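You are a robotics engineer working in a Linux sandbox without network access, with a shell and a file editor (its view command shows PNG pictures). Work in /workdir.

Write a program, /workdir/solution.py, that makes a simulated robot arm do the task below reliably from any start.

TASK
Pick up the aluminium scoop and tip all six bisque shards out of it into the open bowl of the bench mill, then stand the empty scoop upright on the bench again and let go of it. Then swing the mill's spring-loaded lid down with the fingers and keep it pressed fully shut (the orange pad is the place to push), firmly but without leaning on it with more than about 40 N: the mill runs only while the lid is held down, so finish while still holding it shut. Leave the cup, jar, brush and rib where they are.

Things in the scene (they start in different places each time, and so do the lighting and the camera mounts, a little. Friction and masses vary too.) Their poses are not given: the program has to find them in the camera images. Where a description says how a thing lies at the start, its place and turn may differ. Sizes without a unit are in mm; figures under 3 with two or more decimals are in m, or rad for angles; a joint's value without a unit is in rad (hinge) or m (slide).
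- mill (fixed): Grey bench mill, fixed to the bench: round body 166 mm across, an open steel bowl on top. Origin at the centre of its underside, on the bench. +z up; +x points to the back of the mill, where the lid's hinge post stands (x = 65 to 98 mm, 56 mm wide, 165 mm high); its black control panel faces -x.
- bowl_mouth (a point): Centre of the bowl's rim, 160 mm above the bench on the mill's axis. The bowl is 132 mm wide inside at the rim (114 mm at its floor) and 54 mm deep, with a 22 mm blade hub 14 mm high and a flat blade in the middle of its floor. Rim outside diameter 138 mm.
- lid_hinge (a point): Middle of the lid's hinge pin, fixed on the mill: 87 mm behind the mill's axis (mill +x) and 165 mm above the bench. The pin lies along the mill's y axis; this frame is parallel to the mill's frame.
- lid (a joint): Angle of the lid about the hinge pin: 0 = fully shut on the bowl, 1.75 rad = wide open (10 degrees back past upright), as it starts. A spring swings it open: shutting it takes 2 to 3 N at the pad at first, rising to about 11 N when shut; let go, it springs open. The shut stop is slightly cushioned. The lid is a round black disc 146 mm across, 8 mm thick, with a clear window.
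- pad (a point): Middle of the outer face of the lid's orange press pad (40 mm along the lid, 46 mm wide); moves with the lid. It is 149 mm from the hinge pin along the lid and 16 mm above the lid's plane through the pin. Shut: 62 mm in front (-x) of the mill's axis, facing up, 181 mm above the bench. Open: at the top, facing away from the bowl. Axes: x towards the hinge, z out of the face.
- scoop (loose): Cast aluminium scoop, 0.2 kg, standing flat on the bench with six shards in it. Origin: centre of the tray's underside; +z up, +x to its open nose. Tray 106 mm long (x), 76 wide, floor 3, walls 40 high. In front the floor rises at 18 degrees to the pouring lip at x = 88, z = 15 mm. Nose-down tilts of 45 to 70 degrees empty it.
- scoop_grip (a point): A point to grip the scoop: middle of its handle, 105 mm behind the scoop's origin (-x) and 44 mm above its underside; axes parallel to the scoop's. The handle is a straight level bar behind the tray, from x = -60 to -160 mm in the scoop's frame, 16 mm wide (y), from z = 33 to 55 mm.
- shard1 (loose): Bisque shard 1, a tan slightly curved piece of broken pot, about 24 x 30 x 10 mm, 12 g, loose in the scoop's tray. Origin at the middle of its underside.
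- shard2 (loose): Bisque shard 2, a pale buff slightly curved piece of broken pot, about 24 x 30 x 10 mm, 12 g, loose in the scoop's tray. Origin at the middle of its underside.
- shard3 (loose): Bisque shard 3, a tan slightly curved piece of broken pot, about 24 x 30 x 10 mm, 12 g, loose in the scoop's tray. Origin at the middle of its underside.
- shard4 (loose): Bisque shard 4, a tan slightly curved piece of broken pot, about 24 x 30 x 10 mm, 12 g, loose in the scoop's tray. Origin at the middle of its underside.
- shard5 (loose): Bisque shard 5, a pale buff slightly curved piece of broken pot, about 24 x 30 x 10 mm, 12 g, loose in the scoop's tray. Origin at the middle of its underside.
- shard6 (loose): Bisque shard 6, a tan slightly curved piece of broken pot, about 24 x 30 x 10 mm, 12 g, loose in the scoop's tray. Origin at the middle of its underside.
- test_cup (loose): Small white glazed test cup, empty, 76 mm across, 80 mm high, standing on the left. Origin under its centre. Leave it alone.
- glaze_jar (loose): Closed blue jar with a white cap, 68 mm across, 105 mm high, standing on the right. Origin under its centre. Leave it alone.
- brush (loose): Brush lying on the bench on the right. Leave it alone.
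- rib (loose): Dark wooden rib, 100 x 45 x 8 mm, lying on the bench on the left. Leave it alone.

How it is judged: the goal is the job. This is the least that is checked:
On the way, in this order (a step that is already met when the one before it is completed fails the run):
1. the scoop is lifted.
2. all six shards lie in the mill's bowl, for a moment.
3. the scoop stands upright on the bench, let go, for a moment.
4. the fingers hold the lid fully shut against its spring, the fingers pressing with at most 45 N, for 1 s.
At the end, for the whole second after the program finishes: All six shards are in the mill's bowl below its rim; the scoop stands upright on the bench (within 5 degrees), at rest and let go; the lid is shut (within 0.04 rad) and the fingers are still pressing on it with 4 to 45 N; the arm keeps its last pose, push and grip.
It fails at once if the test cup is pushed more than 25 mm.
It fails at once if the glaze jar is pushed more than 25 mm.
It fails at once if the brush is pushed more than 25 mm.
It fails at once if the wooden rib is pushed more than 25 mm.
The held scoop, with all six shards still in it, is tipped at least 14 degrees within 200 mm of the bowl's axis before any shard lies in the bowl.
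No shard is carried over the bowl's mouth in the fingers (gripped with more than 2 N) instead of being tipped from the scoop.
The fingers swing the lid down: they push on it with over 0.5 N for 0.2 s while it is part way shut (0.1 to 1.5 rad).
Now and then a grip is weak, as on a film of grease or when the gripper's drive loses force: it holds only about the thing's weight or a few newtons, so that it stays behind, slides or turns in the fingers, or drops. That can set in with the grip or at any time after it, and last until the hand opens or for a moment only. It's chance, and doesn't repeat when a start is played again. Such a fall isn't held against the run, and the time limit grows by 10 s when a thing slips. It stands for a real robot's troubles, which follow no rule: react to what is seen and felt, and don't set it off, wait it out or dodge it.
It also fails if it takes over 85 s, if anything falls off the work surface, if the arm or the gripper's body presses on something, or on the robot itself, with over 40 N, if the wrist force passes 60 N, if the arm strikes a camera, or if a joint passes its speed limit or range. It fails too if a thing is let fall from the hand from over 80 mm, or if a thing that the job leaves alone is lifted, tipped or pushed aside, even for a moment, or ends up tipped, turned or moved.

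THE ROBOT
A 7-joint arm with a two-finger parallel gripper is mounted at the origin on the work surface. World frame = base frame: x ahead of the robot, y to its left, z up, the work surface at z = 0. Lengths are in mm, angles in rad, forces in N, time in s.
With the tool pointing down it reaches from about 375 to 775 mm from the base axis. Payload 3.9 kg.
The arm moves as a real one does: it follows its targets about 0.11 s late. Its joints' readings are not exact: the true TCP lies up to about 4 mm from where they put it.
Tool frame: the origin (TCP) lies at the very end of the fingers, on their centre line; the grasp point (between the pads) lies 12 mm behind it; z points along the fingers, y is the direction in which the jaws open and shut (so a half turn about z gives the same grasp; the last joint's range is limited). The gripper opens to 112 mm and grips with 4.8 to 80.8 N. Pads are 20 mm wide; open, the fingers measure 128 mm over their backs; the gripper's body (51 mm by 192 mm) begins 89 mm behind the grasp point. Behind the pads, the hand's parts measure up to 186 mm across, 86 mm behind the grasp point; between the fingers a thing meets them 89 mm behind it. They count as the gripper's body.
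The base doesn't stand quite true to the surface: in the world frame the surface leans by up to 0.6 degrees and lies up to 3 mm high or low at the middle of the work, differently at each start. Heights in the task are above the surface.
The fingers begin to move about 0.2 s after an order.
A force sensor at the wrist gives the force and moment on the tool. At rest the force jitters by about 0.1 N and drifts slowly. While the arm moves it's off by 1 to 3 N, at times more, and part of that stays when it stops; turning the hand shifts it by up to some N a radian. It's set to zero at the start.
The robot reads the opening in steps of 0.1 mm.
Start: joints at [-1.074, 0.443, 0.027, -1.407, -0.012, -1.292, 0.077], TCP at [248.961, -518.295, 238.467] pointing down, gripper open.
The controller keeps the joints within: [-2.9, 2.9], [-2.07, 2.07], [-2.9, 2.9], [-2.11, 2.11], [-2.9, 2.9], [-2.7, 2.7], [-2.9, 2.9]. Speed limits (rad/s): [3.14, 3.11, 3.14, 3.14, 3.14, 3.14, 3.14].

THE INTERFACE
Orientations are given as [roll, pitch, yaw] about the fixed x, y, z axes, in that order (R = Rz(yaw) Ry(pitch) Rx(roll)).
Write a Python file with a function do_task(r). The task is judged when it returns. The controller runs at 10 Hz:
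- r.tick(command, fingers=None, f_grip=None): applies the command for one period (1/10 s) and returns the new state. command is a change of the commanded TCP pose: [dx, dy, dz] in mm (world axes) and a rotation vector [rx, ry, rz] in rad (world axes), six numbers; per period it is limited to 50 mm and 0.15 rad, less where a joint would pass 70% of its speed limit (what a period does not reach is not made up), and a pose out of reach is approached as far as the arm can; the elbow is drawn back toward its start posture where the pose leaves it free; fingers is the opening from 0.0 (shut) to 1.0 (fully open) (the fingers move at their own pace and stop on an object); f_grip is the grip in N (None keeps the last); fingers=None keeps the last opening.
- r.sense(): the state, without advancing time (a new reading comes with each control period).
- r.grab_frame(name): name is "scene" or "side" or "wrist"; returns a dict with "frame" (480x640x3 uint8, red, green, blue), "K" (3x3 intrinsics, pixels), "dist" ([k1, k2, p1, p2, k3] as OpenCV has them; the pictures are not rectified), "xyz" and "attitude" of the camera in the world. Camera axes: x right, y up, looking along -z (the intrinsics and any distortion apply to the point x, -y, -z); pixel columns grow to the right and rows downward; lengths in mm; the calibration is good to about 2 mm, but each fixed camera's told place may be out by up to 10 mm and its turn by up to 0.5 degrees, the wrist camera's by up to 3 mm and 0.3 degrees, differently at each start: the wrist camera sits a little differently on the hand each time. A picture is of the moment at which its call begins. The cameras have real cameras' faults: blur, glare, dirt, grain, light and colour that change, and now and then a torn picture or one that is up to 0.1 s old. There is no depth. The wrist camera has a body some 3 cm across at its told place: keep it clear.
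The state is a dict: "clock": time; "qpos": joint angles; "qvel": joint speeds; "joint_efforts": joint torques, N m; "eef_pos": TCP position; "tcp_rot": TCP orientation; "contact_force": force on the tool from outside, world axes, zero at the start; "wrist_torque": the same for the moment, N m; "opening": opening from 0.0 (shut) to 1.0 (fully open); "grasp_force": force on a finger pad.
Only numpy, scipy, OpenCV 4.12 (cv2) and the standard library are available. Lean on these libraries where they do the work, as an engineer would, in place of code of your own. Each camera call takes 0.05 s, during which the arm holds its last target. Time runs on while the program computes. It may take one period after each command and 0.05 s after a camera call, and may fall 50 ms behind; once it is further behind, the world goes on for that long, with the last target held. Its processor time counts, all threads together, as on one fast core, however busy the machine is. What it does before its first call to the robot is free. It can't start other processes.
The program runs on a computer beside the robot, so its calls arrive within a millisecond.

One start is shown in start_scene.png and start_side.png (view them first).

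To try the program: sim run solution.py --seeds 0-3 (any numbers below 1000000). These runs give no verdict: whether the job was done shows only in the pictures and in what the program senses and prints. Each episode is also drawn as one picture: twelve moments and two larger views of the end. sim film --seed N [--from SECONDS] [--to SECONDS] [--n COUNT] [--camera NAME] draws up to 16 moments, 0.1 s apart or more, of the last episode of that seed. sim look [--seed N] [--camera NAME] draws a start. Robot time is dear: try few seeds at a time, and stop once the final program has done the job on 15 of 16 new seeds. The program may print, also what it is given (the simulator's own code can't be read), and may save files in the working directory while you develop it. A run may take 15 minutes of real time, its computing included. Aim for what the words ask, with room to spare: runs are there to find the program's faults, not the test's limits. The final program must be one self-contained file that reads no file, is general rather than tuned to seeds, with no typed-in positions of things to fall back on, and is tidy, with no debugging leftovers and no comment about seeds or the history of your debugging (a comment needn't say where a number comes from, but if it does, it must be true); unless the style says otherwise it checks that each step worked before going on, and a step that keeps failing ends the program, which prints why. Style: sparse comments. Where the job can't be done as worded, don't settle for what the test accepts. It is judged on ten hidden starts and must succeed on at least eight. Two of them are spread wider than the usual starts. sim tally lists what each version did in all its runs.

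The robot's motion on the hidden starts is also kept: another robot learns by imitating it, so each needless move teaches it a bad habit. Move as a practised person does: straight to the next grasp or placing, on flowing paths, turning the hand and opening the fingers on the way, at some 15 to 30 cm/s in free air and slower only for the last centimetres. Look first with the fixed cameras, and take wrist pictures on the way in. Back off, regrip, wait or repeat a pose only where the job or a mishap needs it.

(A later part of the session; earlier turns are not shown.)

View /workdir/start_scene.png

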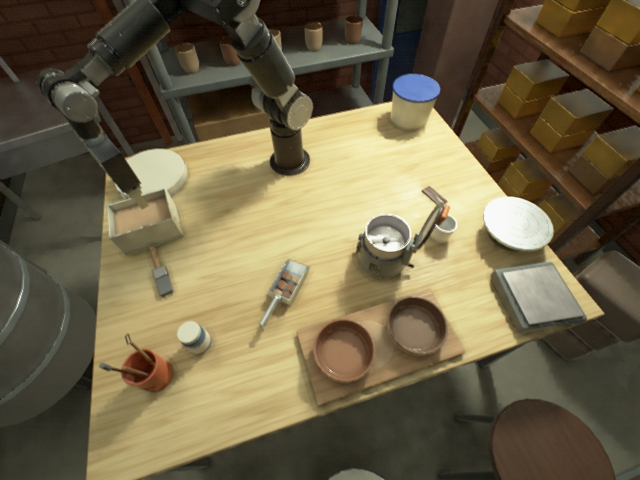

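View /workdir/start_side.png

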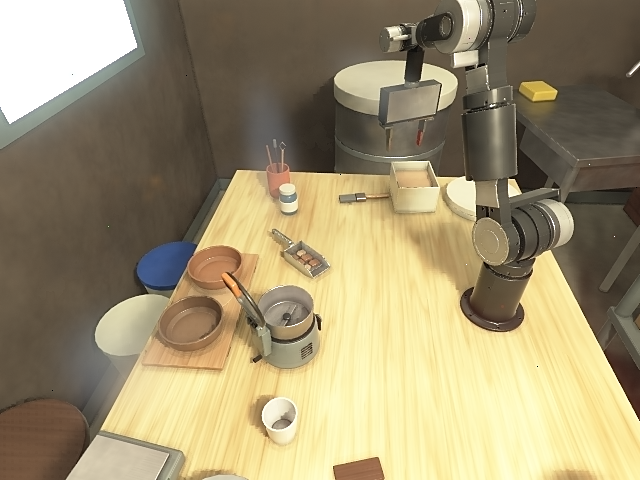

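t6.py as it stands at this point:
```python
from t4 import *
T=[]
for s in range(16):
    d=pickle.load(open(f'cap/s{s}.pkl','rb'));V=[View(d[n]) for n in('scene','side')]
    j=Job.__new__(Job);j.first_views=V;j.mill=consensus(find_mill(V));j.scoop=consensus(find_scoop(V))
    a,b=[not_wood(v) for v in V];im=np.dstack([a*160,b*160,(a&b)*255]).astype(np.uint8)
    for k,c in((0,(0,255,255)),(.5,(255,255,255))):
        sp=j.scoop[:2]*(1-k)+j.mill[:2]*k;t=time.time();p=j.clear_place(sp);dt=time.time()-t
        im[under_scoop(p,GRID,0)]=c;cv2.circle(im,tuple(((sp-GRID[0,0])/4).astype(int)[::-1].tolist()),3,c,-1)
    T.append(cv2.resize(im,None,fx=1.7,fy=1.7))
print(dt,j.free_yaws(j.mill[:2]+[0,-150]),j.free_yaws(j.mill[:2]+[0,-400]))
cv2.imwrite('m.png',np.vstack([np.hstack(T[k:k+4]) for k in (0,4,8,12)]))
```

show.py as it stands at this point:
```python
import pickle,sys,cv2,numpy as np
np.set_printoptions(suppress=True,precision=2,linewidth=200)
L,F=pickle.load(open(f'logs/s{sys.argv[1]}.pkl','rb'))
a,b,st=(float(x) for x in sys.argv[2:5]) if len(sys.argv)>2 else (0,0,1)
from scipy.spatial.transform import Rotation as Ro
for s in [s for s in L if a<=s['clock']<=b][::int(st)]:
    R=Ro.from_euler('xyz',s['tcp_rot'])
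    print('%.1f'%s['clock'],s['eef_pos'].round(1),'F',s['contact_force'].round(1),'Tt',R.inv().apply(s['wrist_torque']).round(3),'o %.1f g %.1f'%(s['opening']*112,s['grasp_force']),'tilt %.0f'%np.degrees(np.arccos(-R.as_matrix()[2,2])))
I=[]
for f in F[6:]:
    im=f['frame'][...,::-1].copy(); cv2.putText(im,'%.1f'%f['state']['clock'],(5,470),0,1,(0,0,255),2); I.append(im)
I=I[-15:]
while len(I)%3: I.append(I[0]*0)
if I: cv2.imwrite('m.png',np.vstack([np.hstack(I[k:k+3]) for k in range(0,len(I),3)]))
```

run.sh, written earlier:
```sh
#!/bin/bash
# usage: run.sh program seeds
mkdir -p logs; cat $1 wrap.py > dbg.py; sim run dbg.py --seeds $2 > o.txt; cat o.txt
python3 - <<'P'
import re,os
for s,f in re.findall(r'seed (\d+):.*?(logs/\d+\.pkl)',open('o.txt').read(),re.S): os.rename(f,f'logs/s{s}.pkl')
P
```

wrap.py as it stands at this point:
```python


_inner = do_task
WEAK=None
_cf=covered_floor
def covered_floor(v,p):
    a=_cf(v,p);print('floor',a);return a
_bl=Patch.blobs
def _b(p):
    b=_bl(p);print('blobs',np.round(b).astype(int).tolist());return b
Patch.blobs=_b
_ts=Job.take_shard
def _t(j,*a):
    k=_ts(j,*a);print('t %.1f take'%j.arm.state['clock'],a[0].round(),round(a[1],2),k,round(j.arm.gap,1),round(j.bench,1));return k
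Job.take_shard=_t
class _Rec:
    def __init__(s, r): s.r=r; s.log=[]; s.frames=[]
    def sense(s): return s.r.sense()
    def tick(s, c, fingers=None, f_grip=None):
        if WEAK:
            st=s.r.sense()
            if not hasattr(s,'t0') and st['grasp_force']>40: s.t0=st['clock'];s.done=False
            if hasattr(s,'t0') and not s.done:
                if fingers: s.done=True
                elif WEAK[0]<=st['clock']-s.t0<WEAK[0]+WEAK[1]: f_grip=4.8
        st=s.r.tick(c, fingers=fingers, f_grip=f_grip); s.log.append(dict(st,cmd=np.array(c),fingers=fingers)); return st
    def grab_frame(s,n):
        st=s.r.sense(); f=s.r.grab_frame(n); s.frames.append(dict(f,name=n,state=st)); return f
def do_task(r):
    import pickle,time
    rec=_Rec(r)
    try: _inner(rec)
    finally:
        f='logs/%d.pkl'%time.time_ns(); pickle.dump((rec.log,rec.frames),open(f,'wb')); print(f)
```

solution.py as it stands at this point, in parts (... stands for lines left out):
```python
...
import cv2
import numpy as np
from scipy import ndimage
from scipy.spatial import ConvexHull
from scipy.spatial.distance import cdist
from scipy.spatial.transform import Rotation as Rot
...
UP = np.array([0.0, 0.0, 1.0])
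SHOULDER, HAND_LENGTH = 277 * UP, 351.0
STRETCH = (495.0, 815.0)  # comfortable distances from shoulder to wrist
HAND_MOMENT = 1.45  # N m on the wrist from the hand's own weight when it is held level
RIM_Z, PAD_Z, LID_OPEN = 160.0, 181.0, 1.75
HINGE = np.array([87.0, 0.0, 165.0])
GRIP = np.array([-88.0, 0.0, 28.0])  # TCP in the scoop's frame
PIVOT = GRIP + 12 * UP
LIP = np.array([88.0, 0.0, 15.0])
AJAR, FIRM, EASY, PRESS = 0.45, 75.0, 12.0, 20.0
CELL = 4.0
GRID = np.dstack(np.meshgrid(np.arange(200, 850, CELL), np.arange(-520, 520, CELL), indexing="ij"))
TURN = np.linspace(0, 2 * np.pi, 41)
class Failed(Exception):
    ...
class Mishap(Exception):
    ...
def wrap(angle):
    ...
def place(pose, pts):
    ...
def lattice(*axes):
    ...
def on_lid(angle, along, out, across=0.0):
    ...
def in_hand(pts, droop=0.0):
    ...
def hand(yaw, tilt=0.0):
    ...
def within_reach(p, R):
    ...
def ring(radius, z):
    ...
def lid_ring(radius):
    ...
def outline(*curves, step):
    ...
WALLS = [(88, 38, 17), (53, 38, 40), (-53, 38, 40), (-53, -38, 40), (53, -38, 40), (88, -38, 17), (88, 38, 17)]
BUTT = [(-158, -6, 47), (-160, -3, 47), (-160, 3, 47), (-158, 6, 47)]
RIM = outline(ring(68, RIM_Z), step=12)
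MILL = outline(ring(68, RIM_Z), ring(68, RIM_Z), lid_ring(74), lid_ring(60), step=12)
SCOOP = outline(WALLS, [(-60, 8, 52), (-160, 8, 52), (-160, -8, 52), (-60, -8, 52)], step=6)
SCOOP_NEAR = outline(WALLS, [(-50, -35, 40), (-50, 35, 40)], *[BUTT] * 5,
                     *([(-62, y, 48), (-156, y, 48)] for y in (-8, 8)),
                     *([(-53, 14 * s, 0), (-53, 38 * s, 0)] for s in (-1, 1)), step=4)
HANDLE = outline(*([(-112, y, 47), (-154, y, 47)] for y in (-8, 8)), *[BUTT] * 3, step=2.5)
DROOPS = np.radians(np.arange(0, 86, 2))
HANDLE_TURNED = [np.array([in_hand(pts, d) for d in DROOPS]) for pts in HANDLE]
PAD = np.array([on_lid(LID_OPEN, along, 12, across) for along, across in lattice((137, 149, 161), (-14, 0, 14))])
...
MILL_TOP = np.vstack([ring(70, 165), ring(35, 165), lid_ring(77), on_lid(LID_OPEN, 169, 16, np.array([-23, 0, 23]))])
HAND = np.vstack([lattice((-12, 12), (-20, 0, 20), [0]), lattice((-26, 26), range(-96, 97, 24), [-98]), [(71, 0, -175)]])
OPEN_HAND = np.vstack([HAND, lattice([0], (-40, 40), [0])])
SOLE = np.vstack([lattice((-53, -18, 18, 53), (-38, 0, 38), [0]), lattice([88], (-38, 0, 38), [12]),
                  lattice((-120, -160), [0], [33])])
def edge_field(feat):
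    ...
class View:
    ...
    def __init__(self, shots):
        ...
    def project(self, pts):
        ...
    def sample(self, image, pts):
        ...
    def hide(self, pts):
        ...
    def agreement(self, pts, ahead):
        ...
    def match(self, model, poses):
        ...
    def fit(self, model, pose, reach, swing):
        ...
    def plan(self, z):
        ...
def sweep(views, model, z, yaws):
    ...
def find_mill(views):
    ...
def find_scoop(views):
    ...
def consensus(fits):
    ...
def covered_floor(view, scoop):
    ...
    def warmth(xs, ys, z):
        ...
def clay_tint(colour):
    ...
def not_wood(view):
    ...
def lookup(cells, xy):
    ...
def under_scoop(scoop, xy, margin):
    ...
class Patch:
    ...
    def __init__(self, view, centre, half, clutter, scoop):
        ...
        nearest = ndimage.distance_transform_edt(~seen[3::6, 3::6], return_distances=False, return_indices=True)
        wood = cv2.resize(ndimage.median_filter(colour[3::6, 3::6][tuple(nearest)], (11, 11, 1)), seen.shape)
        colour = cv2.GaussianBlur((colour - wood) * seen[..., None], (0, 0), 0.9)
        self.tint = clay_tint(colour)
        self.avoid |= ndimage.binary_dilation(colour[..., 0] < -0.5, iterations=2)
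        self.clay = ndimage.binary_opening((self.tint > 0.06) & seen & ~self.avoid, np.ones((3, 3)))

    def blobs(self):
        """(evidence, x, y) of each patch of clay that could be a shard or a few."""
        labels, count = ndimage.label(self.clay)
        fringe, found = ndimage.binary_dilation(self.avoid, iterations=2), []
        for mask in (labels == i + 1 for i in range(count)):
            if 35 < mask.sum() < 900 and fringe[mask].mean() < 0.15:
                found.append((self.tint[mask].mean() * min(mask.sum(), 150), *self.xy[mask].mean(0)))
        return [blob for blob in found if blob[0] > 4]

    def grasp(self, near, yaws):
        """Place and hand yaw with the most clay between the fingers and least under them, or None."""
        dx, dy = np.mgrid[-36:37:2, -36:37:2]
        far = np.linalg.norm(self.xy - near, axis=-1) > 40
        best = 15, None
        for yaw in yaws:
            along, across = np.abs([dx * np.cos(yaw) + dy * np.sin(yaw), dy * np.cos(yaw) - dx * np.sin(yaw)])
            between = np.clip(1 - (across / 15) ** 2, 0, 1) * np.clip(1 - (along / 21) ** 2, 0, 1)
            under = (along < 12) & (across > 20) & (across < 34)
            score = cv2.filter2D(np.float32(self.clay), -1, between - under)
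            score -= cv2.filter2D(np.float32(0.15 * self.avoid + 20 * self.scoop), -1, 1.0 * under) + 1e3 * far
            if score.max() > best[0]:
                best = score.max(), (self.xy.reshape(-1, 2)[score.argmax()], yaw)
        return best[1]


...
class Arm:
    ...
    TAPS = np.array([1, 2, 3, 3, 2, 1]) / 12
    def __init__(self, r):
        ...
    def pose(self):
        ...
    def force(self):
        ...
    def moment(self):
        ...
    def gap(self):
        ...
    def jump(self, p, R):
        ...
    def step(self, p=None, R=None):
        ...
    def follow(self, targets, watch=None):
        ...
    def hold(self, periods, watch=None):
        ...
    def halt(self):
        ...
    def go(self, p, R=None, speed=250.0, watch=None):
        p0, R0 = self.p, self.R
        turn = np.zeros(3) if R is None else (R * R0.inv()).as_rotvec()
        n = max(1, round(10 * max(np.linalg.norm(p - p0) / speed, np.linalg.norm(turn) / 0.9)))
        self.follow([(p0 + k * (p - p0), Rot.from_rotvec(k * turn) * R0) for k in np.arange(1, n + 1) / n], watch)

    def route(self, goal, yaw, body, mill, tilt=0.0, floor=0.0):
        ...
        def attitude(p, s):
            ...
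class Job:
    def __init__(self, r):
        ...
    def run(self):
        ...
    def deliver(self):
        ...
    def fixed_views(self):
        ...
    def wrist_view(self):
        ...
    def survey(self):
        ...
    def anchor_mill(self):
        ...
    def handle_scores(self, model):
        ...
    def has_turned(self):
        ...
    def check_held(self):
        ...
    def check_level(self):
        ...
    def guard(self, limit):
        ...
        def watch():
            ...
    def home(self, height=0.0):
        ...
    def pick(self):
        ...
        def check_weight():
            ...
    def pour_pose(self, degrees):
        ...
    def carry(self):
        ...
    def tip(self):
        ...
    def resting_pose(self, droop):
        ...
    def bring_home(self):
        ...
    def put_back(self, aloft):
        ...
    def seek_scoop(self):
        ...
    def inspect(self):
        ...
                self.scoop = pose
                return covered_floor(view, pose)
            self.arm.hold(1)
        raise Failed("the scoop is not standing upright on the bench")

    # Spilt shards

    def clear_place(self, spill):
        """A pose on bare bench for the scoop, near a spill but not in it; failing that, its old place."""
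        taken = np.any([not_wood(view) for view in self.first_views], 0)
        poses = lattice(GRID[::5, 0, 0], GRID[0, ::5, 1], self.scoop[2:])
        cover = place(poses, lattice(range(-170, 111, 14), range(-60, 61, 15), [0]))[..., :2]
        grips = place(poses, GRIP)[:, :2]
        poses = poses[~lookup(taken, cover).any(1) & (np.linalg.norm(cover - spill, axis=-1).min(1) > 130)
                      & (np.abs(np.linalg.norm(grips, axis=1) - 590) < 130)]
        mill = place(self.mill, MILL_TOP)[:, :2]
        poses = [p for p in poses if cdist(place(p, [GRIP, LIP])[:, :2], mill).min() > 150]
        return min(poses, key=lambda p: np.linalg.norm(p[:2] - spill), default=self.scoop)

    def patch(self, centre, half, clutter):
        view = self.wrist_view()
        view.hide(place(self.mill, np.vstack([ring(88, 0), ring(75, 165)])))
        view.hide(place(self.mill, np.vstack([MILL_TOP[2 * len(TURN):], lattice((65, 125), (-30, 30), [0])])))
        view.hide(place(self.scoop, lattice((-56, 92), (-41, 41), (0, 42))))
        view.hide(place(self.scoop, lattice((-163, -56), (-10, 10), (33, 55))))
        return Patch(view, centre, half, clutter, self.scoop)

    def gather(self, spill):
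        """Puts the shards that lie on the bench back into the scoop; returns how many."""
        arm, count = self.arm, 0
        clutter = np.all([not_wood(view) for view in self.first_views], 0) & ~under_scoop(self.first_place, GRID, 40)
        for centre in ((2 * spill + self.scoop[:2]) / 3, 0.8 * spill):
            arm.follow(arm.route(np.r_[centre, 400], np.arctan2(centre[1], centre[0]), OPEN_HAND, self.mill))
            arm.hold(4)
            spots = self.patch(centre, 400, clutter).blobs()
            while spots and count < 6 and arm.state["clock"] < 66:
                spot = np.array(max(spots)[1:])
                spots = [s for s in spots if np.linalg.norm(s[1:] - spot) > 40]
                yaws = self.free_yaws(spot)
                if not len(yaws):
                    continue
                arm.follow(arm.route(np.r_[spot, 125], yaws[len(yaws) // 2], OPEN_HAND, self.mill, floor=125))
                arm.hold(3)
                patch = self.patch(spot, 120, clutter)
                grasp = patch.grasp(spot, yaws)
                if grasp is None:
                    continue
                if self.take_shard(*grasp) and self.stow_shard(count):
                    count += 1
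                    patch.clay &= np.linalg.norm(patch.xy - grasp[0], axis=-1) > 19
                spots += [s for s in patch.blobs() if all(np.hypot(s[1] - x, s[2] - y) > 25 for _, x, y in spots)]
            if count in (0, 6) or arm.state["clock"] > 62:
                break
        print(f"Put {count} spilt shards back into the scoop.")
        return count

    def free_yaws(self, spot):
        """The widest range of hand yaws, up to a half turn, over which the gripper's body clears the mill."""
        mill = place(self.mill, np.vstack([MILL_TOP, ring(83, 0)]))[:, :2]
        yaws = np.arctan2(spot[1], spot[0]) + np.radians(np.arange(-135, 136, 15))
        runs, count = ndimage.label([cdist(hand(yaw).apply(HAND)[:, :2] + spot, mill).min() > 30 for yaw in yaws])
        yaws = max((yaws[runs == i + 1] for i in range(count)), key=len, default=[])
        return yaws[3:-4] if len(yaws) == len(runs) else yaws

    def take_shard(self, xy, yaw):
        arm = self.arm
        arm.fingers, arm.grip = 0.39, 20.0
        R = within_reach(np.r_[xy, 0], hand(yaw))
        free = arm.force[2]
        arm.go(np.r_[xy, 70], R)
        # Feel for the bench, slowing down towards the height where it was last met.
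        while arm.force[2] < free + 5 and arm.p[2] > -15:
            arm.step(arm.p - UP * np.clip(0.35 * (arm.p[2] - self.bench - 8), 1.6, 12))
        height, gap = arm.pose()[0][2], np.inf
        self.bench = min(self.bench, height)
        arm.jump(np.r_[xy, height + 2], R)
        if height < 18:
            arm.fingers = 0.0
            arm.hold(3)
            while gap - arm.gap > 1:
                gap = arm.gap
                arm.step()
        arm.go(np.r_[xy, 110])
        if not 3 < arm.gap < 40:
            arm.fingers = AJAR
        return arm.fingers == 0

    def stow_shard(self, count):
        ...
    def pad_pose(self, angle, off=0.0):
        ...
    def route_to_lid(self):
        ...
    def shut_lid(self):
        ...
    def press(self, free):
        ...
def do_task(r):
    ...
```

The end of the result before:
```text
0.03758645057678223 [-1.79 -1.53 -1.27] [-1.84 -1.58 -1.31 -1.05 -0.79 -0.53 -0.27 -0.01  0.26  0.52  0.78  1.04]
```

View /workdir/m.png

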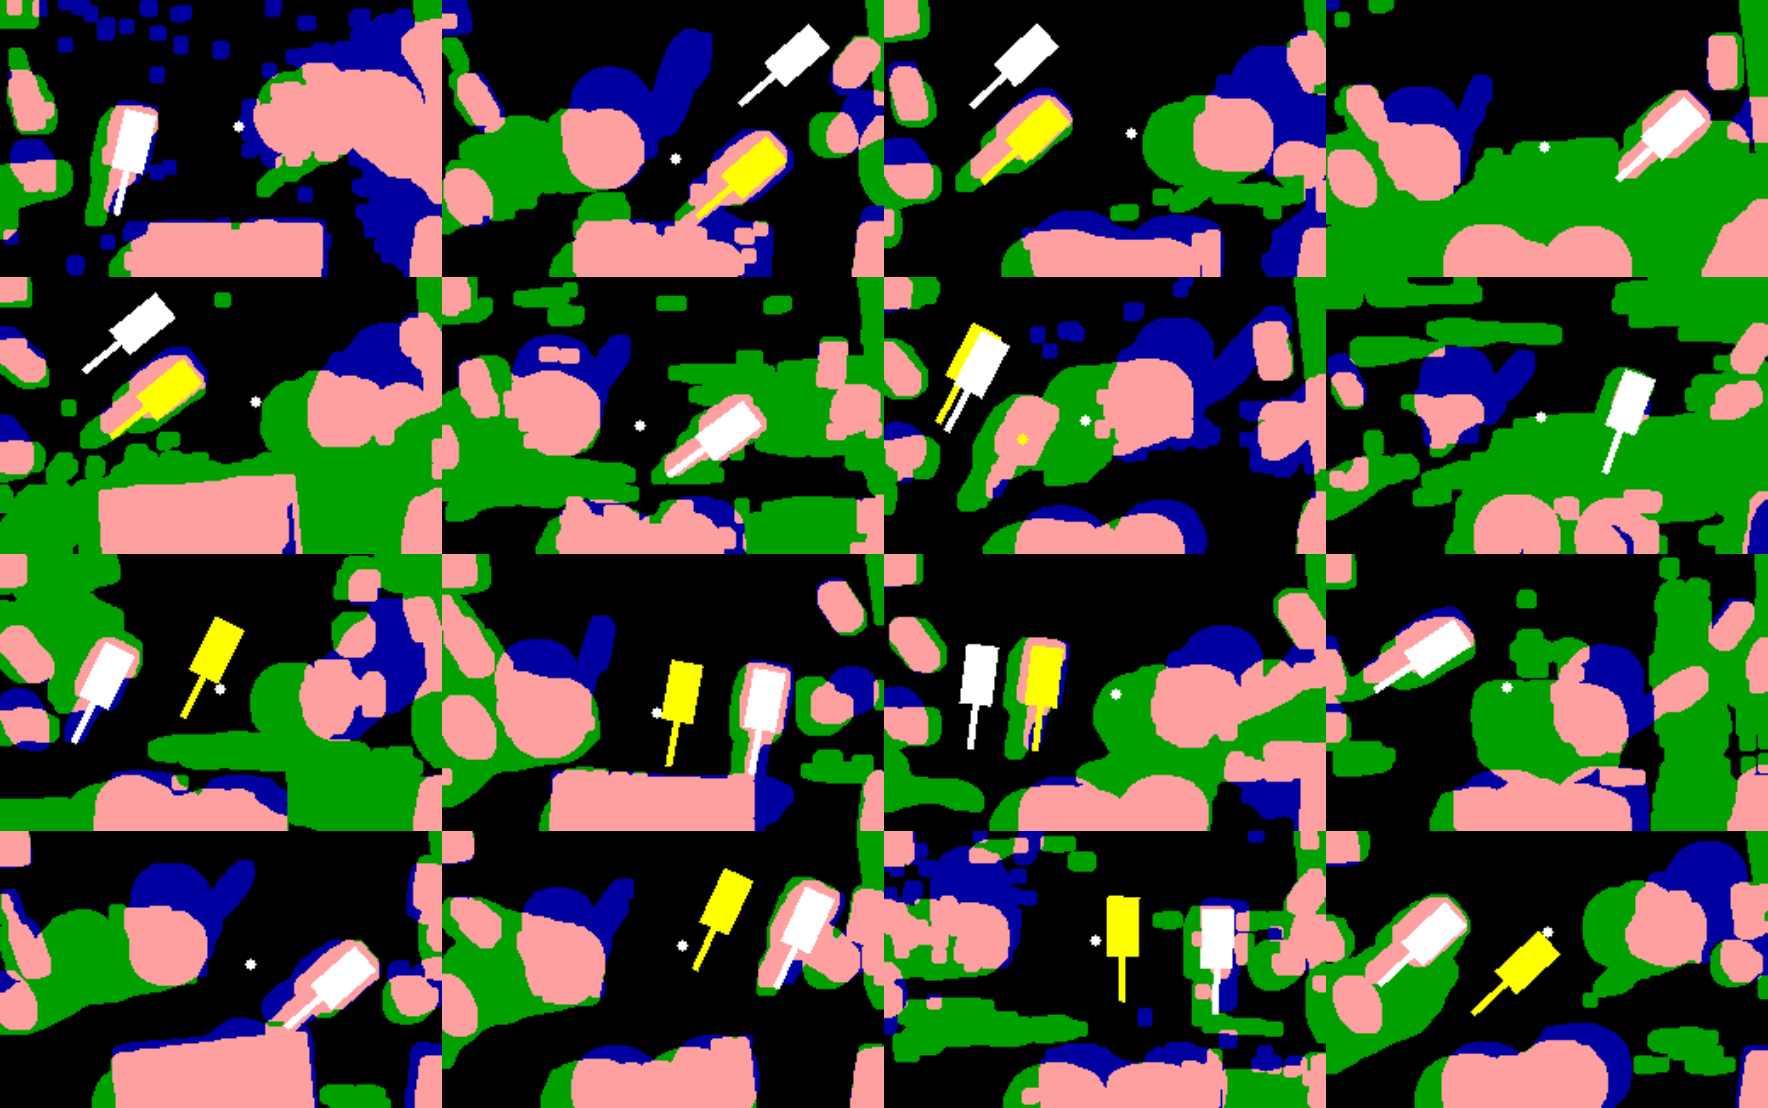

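```bash
cd /workdir; python3 - <<'E'
s=open('solution.py').read()
a=s.index("    def clear_place");b=s.index("    def patch(")
s=s[:a]+'''    def clutter(self):
        """Cells that held something other than the scoop at the start."""
        return np.all([not_wood(view) for view in self.first_views], 0) & ~under_scoop(self.first_place, GRID, 30)

    def clear_place(self, spill):
        """A pose on bare bench for the scoop, near a spill but not in it; failing that, its old place."""
        poses = lattice(GRID[::5, 0, 0], GRID[0, ::5, 1], self.scoop[2:])
        poses = poses[np.abs(np.linalg.norm(place(poses, GRIP)[:, :2], axis=1) - 580) < 140]
        cover = place(poses, lattice(range(-170, 111, 20), range(-60, 61, 20), [0]))[..., :2]
        poses = poses[~lookup(self.clutter(), cover).any(1) & (np.linalg.norm(cover - spill, axis=-1).min(1) > 110)]
        mill = place(self.mill, MILL_TOP)[:, :2]
        poses = [p for p in poses if cdist(place(p, [GRIP, LIP])[:, :2], mill).min() > 150]
        return min(poses, key=lambda p: np.linalg.norm(p[:2] - spill), default=self.scoop)

'''+s[b:]
s=s.replace('''        arm, count = self.arm, 0
        clutter = np.all([not_wood(view) for view in self.first_views], 0) & ~under_scoop(self.first_place, GRID, 40)
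''','''        arm, clutter, count = self.arm, self.clutter(), 0
''')
open('solution.py','w').write(s)
E
sed -i 's/    a,b=\[not/    j.first_place=j.scoop;a,b=[not/' t6.py; python3 t6.py;  ./run.sh solution.py 0 "(1.2,99)"; ./run.sh solution.py 5 "(2.5,0.1)"
```

```text
0.017607927322387695 [-1.79 -1.53 -1.27] [-1.84 -1.58 -1.31 -1.05 -0.79 -0.53 -0.27 -0.01  0.26  0.52  0.78  1.04]
seed 0: stopped at 51.57 s: the force at the wrist passed 60 N (51.57 s, 0.47 s of it while the program computed)
  peaks (forces smoothed over 0.04 s; joint_speed as a share of its limit): {'wrist_N': 65.7, 'joint_speed': 0.36}
  printed:
    Mishap: the scoop has turned in the fingers
    floor 0
    blobs [[15, 237, -474], [13, 331, -487], [13, 553, -127], [29, 569, -175], [22, 601, -144], [29, 625, -108]]
    t 20.1 take [ 567. -179.] 0.23 True 29.7 0.7
    blobs [[11, 555, -130], [7, 550, -181], [13, 588, -171], [22, 601, -146], [30, 626, -110]]
    t 27.8 take [ 625. -110.] 1.14 True 25.2 0.7
    blobs [[12, 553, -129], [26, 596, -156], [15, 738, -195]]
    t 36.2 take [ 579. -174.] 1.07 True 25.4 0.7
    blobs [[13, 554, -129], [24, 601, -146]]
    t 44.0 take [ 597. -138.] -1.29 True 24.4 0.7
    blobs [[12, 554, -130], [11, 613, -164]]
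    t 50.9 take [ 223. -456.] -0.32 True 14.5 0.7
    logs/1799223919087281936.pkl
seed 0 drawn, picture: /workdir/pics/film_43_0.png
1 run
seed 5: ran (32.93 s, 0.43 s of it while the program computed)
  peaks (forces smoothed over 0.04 s; joint_speed as a share of its limit): {'wrist_N': 22.72, 'joint_speed': 0.25}
  printed:
    Mishap: the scoop does not come up with the hand
    floor 2144
    floor 0
    Done: the scoop is empty and back on the bench, and the lid is held shut.
    logs/1799223969441174015.pkl
seed 5 drawn, picture: /workdir/pics/film_44_5.png
1 run
```

```bash
cd /workdir; python3 show.py 5 5.3 11 1;  python3 show.py 0 20 28 3; python3 - <<'E'
import pickle,numpy as np,cv2
L,F=pickle.load(open(f'logs/s0.pkl','rb'))
W=[f for f in F if f['name']=='wrist' and f['state']['clock']>11][-8:]
cv2.imwrite('m.png',np.vstack([np.hstack([cv2.putText(cv2.resize(f['frame'][:380,:,::-1],None,fx=.7,fy=.7),'%.1f'%f['state']['clock'],(5,20),0,.7,(0,0,255)) for f in W[k:k+4]]) for k in (0,4)]))
E
```

View /workdir/m.png

```text
5.4 [620.2  64.7  32.2] F [-0.2 -0.1 -0.8] Tt [-0.02  0.01  0.01] o 50.3 g 0.0 tilt 0
5.5 [620.2  64.7  29.7] F [-0.2 -0.5 -0.5] Tt [-0.04  0.01  0.01] o 42.7 g 0.0 tilt 0
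5.6 [620.   64.7  28.7] F [ 0.  -0.4 -0.3] Tt [-0.05  0.02 -0.01] o 30.8 g 0.0 tilt 0
5.7 [619.7  64.7  28.5] F [ 0.6 -0.4  0.2] Tt [0.1  0.07 0.  ] o 18.3 g 0.2 tilt 0
5.8 [619.5  64.7  28.4] F [ 1.7 -0.2  3.4] Tt [0.36 0.15 0.04] o 15.7 g 74.4 tilt 0
5.9 [619.4  64.8  28.5] F [2.6 2.1 0.4] Tt [ 0.73 -0.08  0.21] o 15.5 g 75.0 tilt 0
6.0 [619.3  64.8  28.5] F [-0.4 -0.5 -1.4] Tt [-0.14 -0.02 -0.06] o 15.9 g 14.9 tilt 0
6.1 [618.9  64.8  29.7] F [-0.2 -0.2 -1.3] Tt [-0.   -0.01  0.01] o 15.9 g 14.4 tilt 0
6.2 [618.1  64.8  32.1] F [-0.5  0.2 -2.3] Tt [ 0.15 -0.04  0.07] o 15.9 g 14.4 tilt 0
6.3 [618.   64.8  40.8] F [-1.   0.1 -2.3] Tt [ 0.   -0.1  -0.02] o 15.9 g 14.4 tilt 0
6.4 [619.7  64.6  52.7] F [-0.1 -0.3 -1.5] Tt [-0.01  0.18 -0.02] o 15.7 g 75.0 tilt 0
6.5 [620.7  64.7  56.9] F [ 0.1 -0.2 -2.2] Tt [-0.01  0.2   0.01] o 15.7 g 75.0 tilt 0
6.6 [620.2  64.7  57. ] F [-0.2 -0.2 -2.7] Tt [-0.04  0.19 -0.  ] o 15.9 g 12.0 tilt 0
6.7 [619.9  64.7  57.1] F [ 0.  -0.6 -3. ] Tt [-0.07  0.32  0.02] o 15.9 g 12.0 tilt 0
6.8 [619.6  64.5  57.2] F [-0.  -0.4 -2.4] Tt [-0.    0.16  0.01] o 15.9 g 12.0 tilt 0
6.9 [620.8  64.6  56.4] F [-1.  -1.   0.3] Tt [-0.38 -0.1  -0.14] o 15.9 g 12.0 tilt 0
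7.0 [622.5  64.5  52.4] F [-0.1 -1.7  0.5] Tt [-0.38  0.04 -0.15] o 15.9 g 12.0 tilt 0
7.1 [623.5  64.8  46.4] F [-0.2 -1.8  0.9] Tt [-0.17  0.11 -0.07] o 15.9 g 12.0 tilt 0
7.2 [622.5  65.   39.6] F [ 0.5 -1.1  0.5] Tt [-0.01  0.06  0.03] o 15.9 g 12.0 tilt 0
7.3 [621.3  65.   34.2] F [ 0.  -0.9  0.5] Tt [-0.03  0.04  0.04] o 15.9 g 12.0 tilt 0
7.4 [621.   64.8  31.2] F [ 0.4 -2.1  8.6] Tt [-0.2   0.26  0.02] o 15.9 g 12.0 tilt 0
7.5 [621.4  64.2  30.4] F [ 0.3 -1.8  8. ] Tt [-0.19  0.21  0.02] o 15.9 g 12.0 tilt 0
7.6 [621.6  64.   30.1] F [ 0.8 -2.1  8.4] Tt [-0.14  0.33  0.01] o 15.9 g 12.0 tilt 0
7.7 [620.5  65.1  29. ] F [-0.3 -0.1 -0.1] Tt [-0.05 -0.01 -0.01] o 23.7 g 0.0 tilt 0
7.8 [620.1  65.2  28.4] F [-0.5 -0.3 -0.1] Tt [-0.05 -0.01 -0.01] o 35.6 g 0.0 tilt 0
7.9 [619.9  65.   28.4] F [-0.4 -0.4 -0.1] Tt [-0.04 -0.01 -0.02] o 47.1 g 0.0 tilt 0
8.0 [619.5  64.9  28.4] F [ 0.4  0.1 -0.1] Tt [ 0.01  0.03 -0.01] o 49.9 g 0.0 tilt 0
8.1 [615.8  64.4  31.1] F [-0.7 -0.2 -1.5] Tt [-0.08 -0.02 -0.01] o 50.3 g 0.0 tilt 1
8.2 [616.7  64.5  44.7] F [ 0.2  0.3 -1.4] Tt [-0.04  0.01 -0.  ] o 50.3 g 0.0 tilt 1
8.3 [618.2  64.4  65.1] F [ 0.1  0.2 -0.2] Tt [-0.03 -0.   -0.02] o 50.3 g 0.0 tilt 0
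8.4 [618.6  64.2  88.2] F [ 0.3 -0.5 -0.5] Tt [-0.03 -0.01 -0.02] o 50.3 g 0.0 tilt 0
8.5 [618.8  63.7 113.2] F [-0.3  0.1 -0.4] Tt [-0.03  0.02 -0.02] o 50.3 g 0.0 tilt 0
8.6 [619.   63.2 138.5] F [-0.2  1.1 -0.1] Tt [-0.02 -0.01 -0.01] o 50.3 g 0.0 tilt 0
8.7 [619.1  63.1 163.4] F [ 1.4 -0.6 -0.1] Tt [-0.04 -0.   -0.01] o 50.3 g 0.0 tilt 0
8.8 [619.3  64.1 186.2] F [0.3 0.2 0.9] Tt [-0.02  0.   -0.01] o 50.3 g 0.0 tilt 0
8.9 [619.4  65.  204.8] F [ 0.1 -0.1  1.7] Tt [-0.03 -0.   -0.01] o 50.3 g 0.0 tilt 0
9.1 [619.6  65.9 219.2] F [-0.6 -0.2  0.7] Tt [-0.01 -0.   -0.02] o 50.3 g 0.0 tilt 0
9.2 [619.4  65.7 221.4] F [-0.4 -0.2  0.5] Tt [-0.03 -0.   -0.02] o 50.3 g 0.0 tilt 0
9.3 [619.9  65.7 220.3] F [-0.5 -0.5  1.1] Tt [-0.03  0.03 -0.02] o 50.3 g 0.0 tilt 0
9.4 [619.6  66.7 210.3] F [-1. -0.  1.] Tt [-0.06  0.01  0.  ] o 50.3 g 0.0 tilt 0
9.5 [619.5  66.3 195.6] F [-0.6 -0.6 -0.4] Tt [-0.04 -0.03 -0.01] o 50.3 g 0.0 tilt 1
9.7 [618.4  63.8 173. ] F [-0.4 -0.7  2. ] Tt [-0.03 -0.01 -0.01] o 50.3 g 0.0 tilt 0
9.8 [619.   62.7 156.3] F [ 0.4 -2.   0.5] Tt [-0.05  0.01 -0.01] o 50.3 g 0.0 tilt 0
9.9 [618.1  62.7 133.7] F [-0.7  0.1  0.7] Tt [-0.06  0.02 -0.01] o 50.3 g 0.0 tilt 0
10.0 [618.9  63.1 118.3] F [-0.8 -0.6  1.2] Tt [-0.04  0.   -0.02] o 50.3 g 0.0 tilt 0
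10.1 [618.6  63.2 100.7] F [-0.   0.3  0.4] Tt [-0.04  0.   -0.02] o 50.3 g 0.0 tilt 0
10.2 [618.4  63.3  84.4] F [ 0.  -0.6 -0.3] Tt [-0.03  0.    0.01] o 50.3 g 0.0 tilt 0
10.3 [618.3  63.4  69.8] F [-0.8 -0.2  0.7] Tt [-0.04  0.01 -0.  ] o 50.3 g 0.0 tilt 0
10.4 [618.   63.7  56.5] F [-1.1  0.6 -0.1] Tt [-0.04 -0.01 -0.03] o 50.3 g 0.0 tilt 0
10.5 [617.6  64.   45.5] F [-0.3 -0.1 -0.1] Tt [-0.05  0.01 -0.01] o 50.3 g 0.0 tilt 0
10.6 [617.3  64.3  37.3] F [-0.2  0.1 -0.3] Tt [-0.03  0.01 -0.02] o 50.3 g 0.0 tilt 0
10.7 [617.2  64.5  32.1] F [-0.1 -0.1  0.1] Tt [-0.04 -0.   -0.  ] o 50.3 g 0.0 tilt 0
10.8 [617.4  64.4  29.7] F [-0.4 -0.2 -0.1] Tt [-0.03 -0.01 -0.03] o 42.7 g 0.0 tilt 0
10.9 [617.5  64.4  28.9] F [-0.5 -0.4  0.2] Tt [-0.03  0.01 -0.02] o 30.8 g 0.0 tilt 0
20.0 [ 563.6 -178.4    7.4] F [-9.2 -4.4 -2. ] Tt [-0.08 -0.34 -0.08] o 29.7 g 19.9 tilt 0
20.3 [ 565.  -179.2   65.5] F [-8.1 -4.4 -0.3] Tt [-0.11 -0.3  -0.08] o 29.7 g 19.9 tilt 0
20.6 [ 543.1 -204.3  109.1] F [-7.5 -4.7 -0.1] Tt [-0.09 -0.28 -0.08] o 29.7 g 19.9 tilt 0
20.9 [ 489.2 -253.   111.7] F [-9.6 -5.5 -1.2] Tt [-0.09 -0.35 -0.08] o 29.7 g 19.9 tilt 0
21.2 [ 446.7 -294.7  101.9] F [-8.5 -5.7  0.8] Tt [-0.1  -0.41 -0.07] o 29.7 g 19.9 tilt 0
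21.5 [ 434.2 -305.4   67. ] F [-9.6 -4.8 -0.8] Tt [-0.08 -0.35 -0.08] o 29.7 g 19.9 tilt 0
21.8 [ 433.1 -305.9   53. ] F [-8.7 -4.3  0.2] Tt [-0.07 -0.34 -0.08] o 47.8 g 0.0 tilt 0
22.1 [ 430.  -305.1   69.4] F [-8.7 -5.3 -0.5] Tt [-0.1  -0.35 -0.08] o 50.3 g 0.0 tilt 0
22.4 [ 449.  -289.5  114.9] F [-9.9 -4.8  0.2] Tt [-0.13 -0.38 -0.09] o 50.3 g 0.0 tilt 0
22.7 [ 496.6 -243.2  129.1] F [-8.6 -3.9  0.3] Tt [-0.1  -0.31 -0.08] o 50.3 g 0.0 tilt 0
23.0 [ 547.2 -192.   129.2] F [-9.3 -1.9 -0.1] Tt [-0.13 -0.28 -0.07] o 50.3 g 0.0 tilt 0
23.3 [ 596.4 -142.3  129.3] F [-7.2 -1.9 -0.3] Tt [-0.08 -0.21 -0.06] o 50.3 g 0.0 tilt 0
23.7 [ 622.8 -113.7  127.4] F [-8.1 -1.8 -0.1] Tt [-0.1  -0.21 -0.07] o 50.3 g 0.0 tilt 0
24.0 [ 627.3 -105.2  122.5] F [-7.3 -3.2 -0. ] Tt [-0.11 -0.27 -0.07] o 43.6 g 0.0 tilt 0
24.3 [ 627.4 -105.6  112.3] F [-8.3 -4.7  0.3] Tt [-0.09 -0.35 -0.08] o 43.6 g 0.0 tilt 0
24.6 [ 627.4 -106.2  101.1] F [-9.1 -6.4  0.8] Tt [-0.04 -0.41 -0.11] o 43.6 g 0.0 tilt 0
24.9 [ 627.4 -106.7   90.1] F [-9.7 -8.6 -0.2] Tt [ 0.01 -0.47 -0.13] o 43.6 g 0.0 tilt 0
25.2 [ 627.6 -107.2   78.2] F [ -9.  -11.1   0.3] Tt [ 0.06 -0.47 -0.13] o 43.6 g 0.0 tilt 0
25.5 [ 628.3 -106.4   54.8] F [ -8.  -11.    0.1] Tt [ 0.1  -0.46 -0.14] o 43.6 g 0.0 tilt 0
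25.8 [ 625.4 -113.    25.2] F [ -8.5 -11.8   0.6] Tt [ 0.09 -0.52 -0.14] o 43.6 g 0.0 tilt 0
26.1 [ 625.5 -110.8   13.5] F [ -8.7 -12.    0.5] Tt [ 0.11 -0.48 -0.13] o 43.6 g 0.0 tilt 0
26.4 [ 624.6 -110.3    7.8] F [ -8.6 -12.3   0. ] Tt [ 0.11 -0.5  -0.13] o 43.6 g 0.0 tilt 0
26.7 [ 623.5 -110.2    2.4] F [ -8.9 -11.5  -0.1] Tt [ 0.14 -0.5  -0.13] o 43.6 g 0.0 tilt 0
27.0 [ 624.5 -110.4    1. ] F [-14.7 -10.2  13.6] Tt [ 1.88 -0.71 -0.16] o 43.8 g 6.8 tilt 0
27.3 [ 626.1 -110.4    2.3] F [ -8.4 -11.7  -0.2] Tt [ 0.1  -0.5  -0.13] o 25.3 g 19.4 tilt 0
27.6 [ 624.6 -110.2    3.8] F [ -8.5 -11.6  -0.8] Tt [ 0.09 -0.48 -0.12] o 25.2 g 19.2 tilt 0
27.9 [ 624.6 -110.4   44.3] F [ -8.8 -12.8  -0.3] Tt [ 0.08 -0.48 -0.13] o 25.2 g 19.2 tilt 0
Traceback (most recent call last):
  File "<stdin>", line 4, in <module>
ValueError: all the input array dimensions except for the concatenation axis must match exactly, but along dimension 1, the array at index 0 has size 1792 and the array at index 1 has size 1344
```

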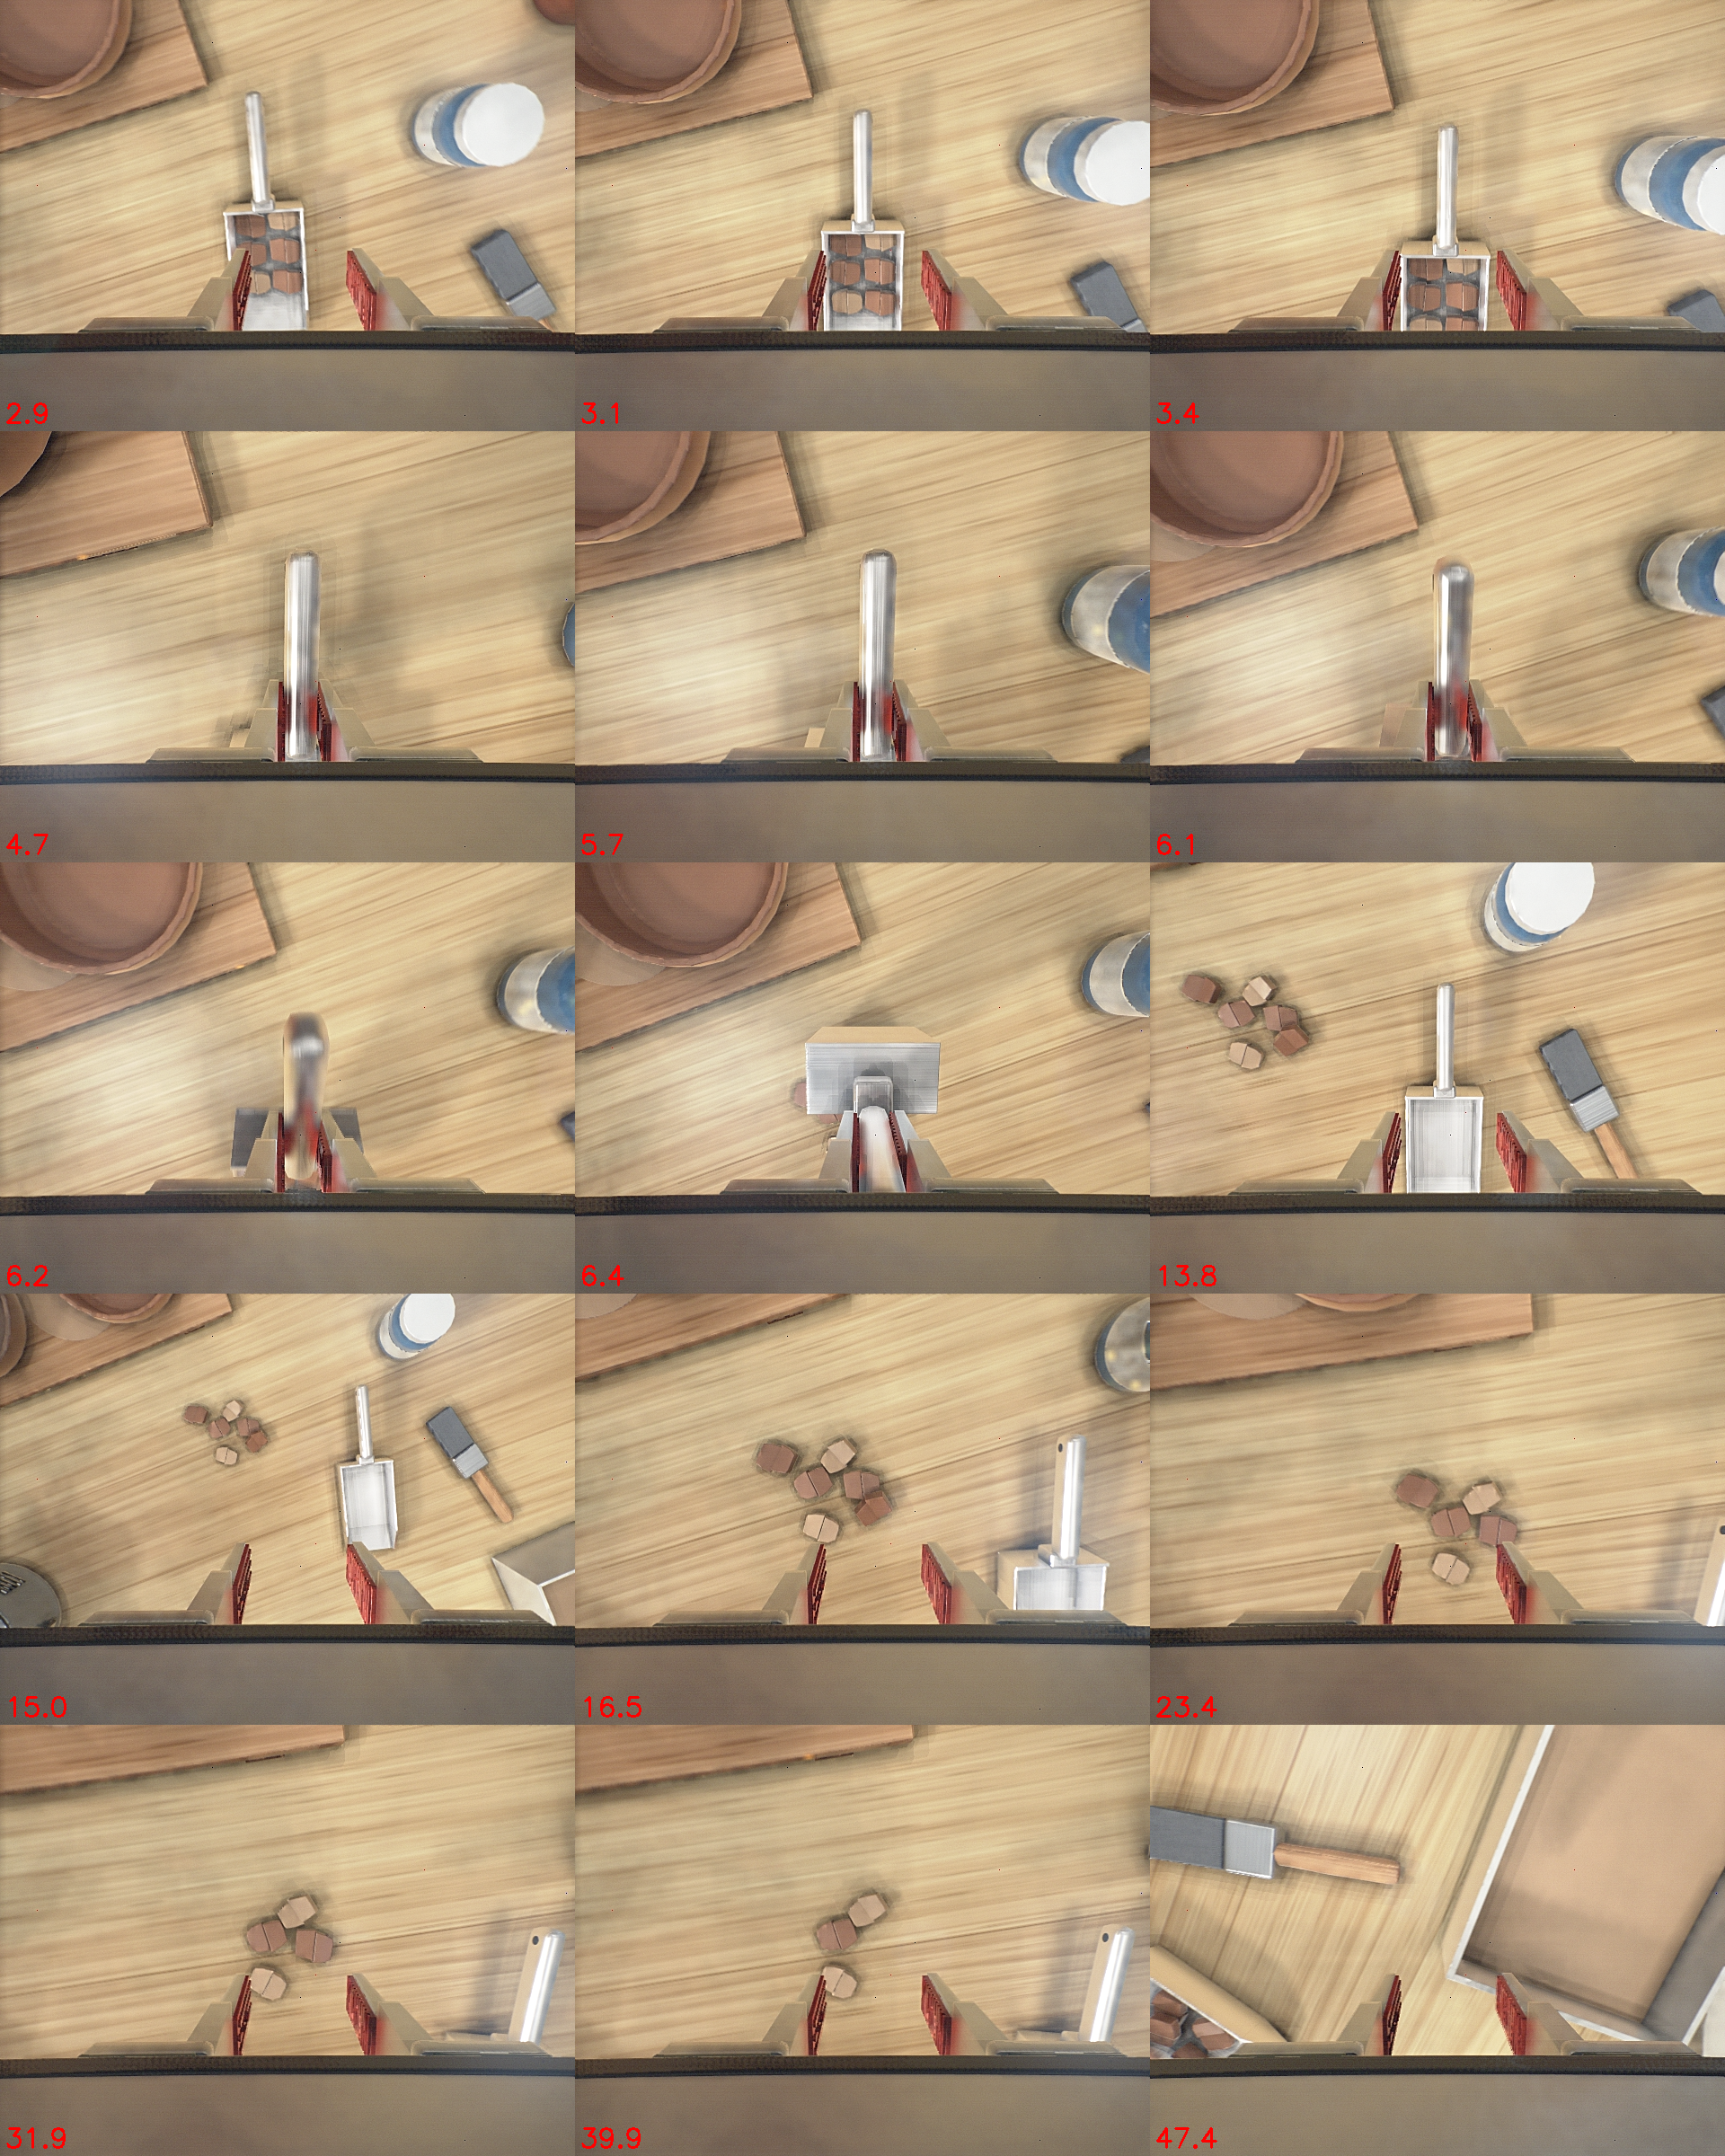

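```bash
cd /workdir; python3 - <<'E'
s=open('solution.py').read()
s=s.replace('''    def blobs(self):
        """(evidence, x, y) of each patch of clay that could be a shard or a few."""''','''    def blobs(self, spill):
        """(evidence, x, y) of each patch of clay that could be a shard or a few from the spill."""''')
s=s.replace('''                found.append((self.tint[mask].mean() * min(mask.sum(), 150), *self.xy[mask].mean(0)))
''','''                xy = self.xy[mask].mean(0)
                nearness = np.exp(-(np.linalg.norm(xy - spill) / 330) ** 2) * (np.linalg.norm(xy) > 340)
                found.append((self.tint[mask].mean() * min(mask.sum(), 150) * nearness, *xy))
''').replace(".blobs()",".blobs(spill)")
s=s.replace("def grasp(self, near, yaws):","def grasp(self, near, yaws, present):").replace('''1.0 * under) + 1e3 * far
''','''1.0 * under)
            score -= 1e3 * far + 5 * abs(yaw - present)
''').replace("best = 15, None","best = 10, None")
s=s.replace('''                arm.follow(arm.route(np.r_[spot, 125], yaws[len(yaws) // 2], OPEN_HAND, self.mill, floor=125))''','''                yaw = yaws[np.abs(wrap(yaws - arm.R.as_euler("xyz")[2])).argmin()]
                arm.follow(arm.route(np.r_[spot, 125], yaw, OPEN_HAND, self.mill, floor=125))''').replace("patch.grasp(spot, yaws)","patch.grasp(spot, yaws, yaw)")
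s=s.replace('''        yaws = max((yaws[runs == i + 1] for i in range(count)), key=len, default=[])
        return yaws[3:-4] if len(yaws) == len(runs) else yaws''','''        return max((yaws[runs == i + 1] for i in range(count)), key=len, default=[])''').replace("np.arange(-135, 136, 15)","np.arange(-105, 106, 15)").replace("hand yaws, up to a half turn, over","hand yaws over")
s=s.replace('''        arm.go(np.r_[xy, 110])
        if not 3 < arm.gap < 40:
            arm.fingers = AJAR
''','''        for z in np.linspace(height, 110, 6)[1:]:
            arm.step(np.r_[xy, z])
            if arm.force[2] < free - 6 or not 3 < arm.gap < 40:
                arm.fingers = AJAR
''').replace("np.linalg.norm(turn) / 0.9","np.linalg.norm(turn) / 1.3")
open('solution.py','w').write(s)
s=open('wrap.py').read().replace("def _b(p):\n    b=_bl(p)","def _b(p,k):\n    b=_bl(p,k)");open('wrap.py','w').write(s)
E
./run.sh solution.py 0 "(1.2,99)"; ./run.sh solution.py 7 "(1.9,0.3)"
```

```text
seed 0: ran (83.98 s, 0.33 s of it while the program computed)
  peaks (forces smoothed over 0.04 s; joint_speed as a share of its limit): {'wrist_N': 31.7, 'joint_speed': 0.4}
  printed:
    Mishap: the scoop has turned in the fingers
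    floor 0
    blobs [[26, 567, -160], [21, 604, -141], [27, 642, -125], [10, 741, -195]]
    t 20.6 take [ 638. -131.] 0.85 True 30.1 0.8
    blobs [[10, 559, -132], [26, 584, -174], [21, 606, -144], [10, 742, -199]]
    t 27.7 take [ 573. -174.] -0.28 True 30.3 0.6
    blobs [[17, 557, -148], [23, 606, -151]]
    t 34.2 take [ 596. -137.] -0.75 True 24.5 0.6
    blobs [[30, 552, -175], [15, 555, -136], [11, 623, -155]]
    t 40.8 take [ 550. -171.] -1.35 True 25.0 0.6
    blobs [[5, 559, -139], [13, 622, -153]]
    t 47.0 take [ 623. -151.] -1.03 True 23.7 0.5
    blobs [[7, 559, -130], [7, 737, -194]]
    t 53.4 take [ 743. -197.] -1.31 False 20.1 0.5
    blobs []
    t 57.6 take [ 555. -133.] -1.55 True 23.4 0.5
    blobs []
    Put 6 spilt shards back into the scoop.
    floor 0
    Done: the scoop is empty and back on the bench, and the lid is held shut.
    logs/1799224122684005661.pkl
seed 0 drawn, picture: /workdir/pics/film_45_0.png
1 run
seed 7: ran (81.93 s, 0.47 s of it while the program computed)
  peaks (forces smoothed over 0.04 s; joint_speed as a share of its limit): {'wrist_N': 47.22, 'joint_speed': 0.38}
  printed:
    Mishap: the scoop has turned in the fingers
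    floor 0
    blobs [[22, 440, -94], [22, 549, 13], [23, 566, -25], [17, 693, 32]]
    t 22.1 take [570. -23.] 1.26 True 30.4 0.7
    blobs [[24, 553, 16]]
    t 29.8 take [551.  17.] -0.76 True 30.1 0.7
    blobs [[25, 443, -92]]
    t 36.8 take [693.  34.] 0.57 False 20.1 0.7
    blobs [[17, 694, 35], [5, 798, 44]]
    t 40.0 take [694.  33.] 0.84 False 20.1 0.7
    blobs [[9, 609, 145], [19, 695, 34]]
    t 43.4 take [695.  32.] 0.83 False 20.1 0.7
    blobs [[10, 607, 144], [18, 696, 33]]
    t 46.9 take [696.  33.] 0.83 True 34.3 0.7
    blobs [[10, 603, 145], [8, 801, 46]]
    t 53.2 take [820.  44.] 1.36 False 50.2 0.7
    blobs []
    blobs [[22, 440, -94]]
    Put 3 spilt shards back into the scoop.
    floor 0
    Done: the scoop is empty and back on the bench, and the lid is held shut.
    logs/1799224216949194242.pkl
seed 7 drawn, picture: /workdir/pics/film_46_7.png
1 run
```

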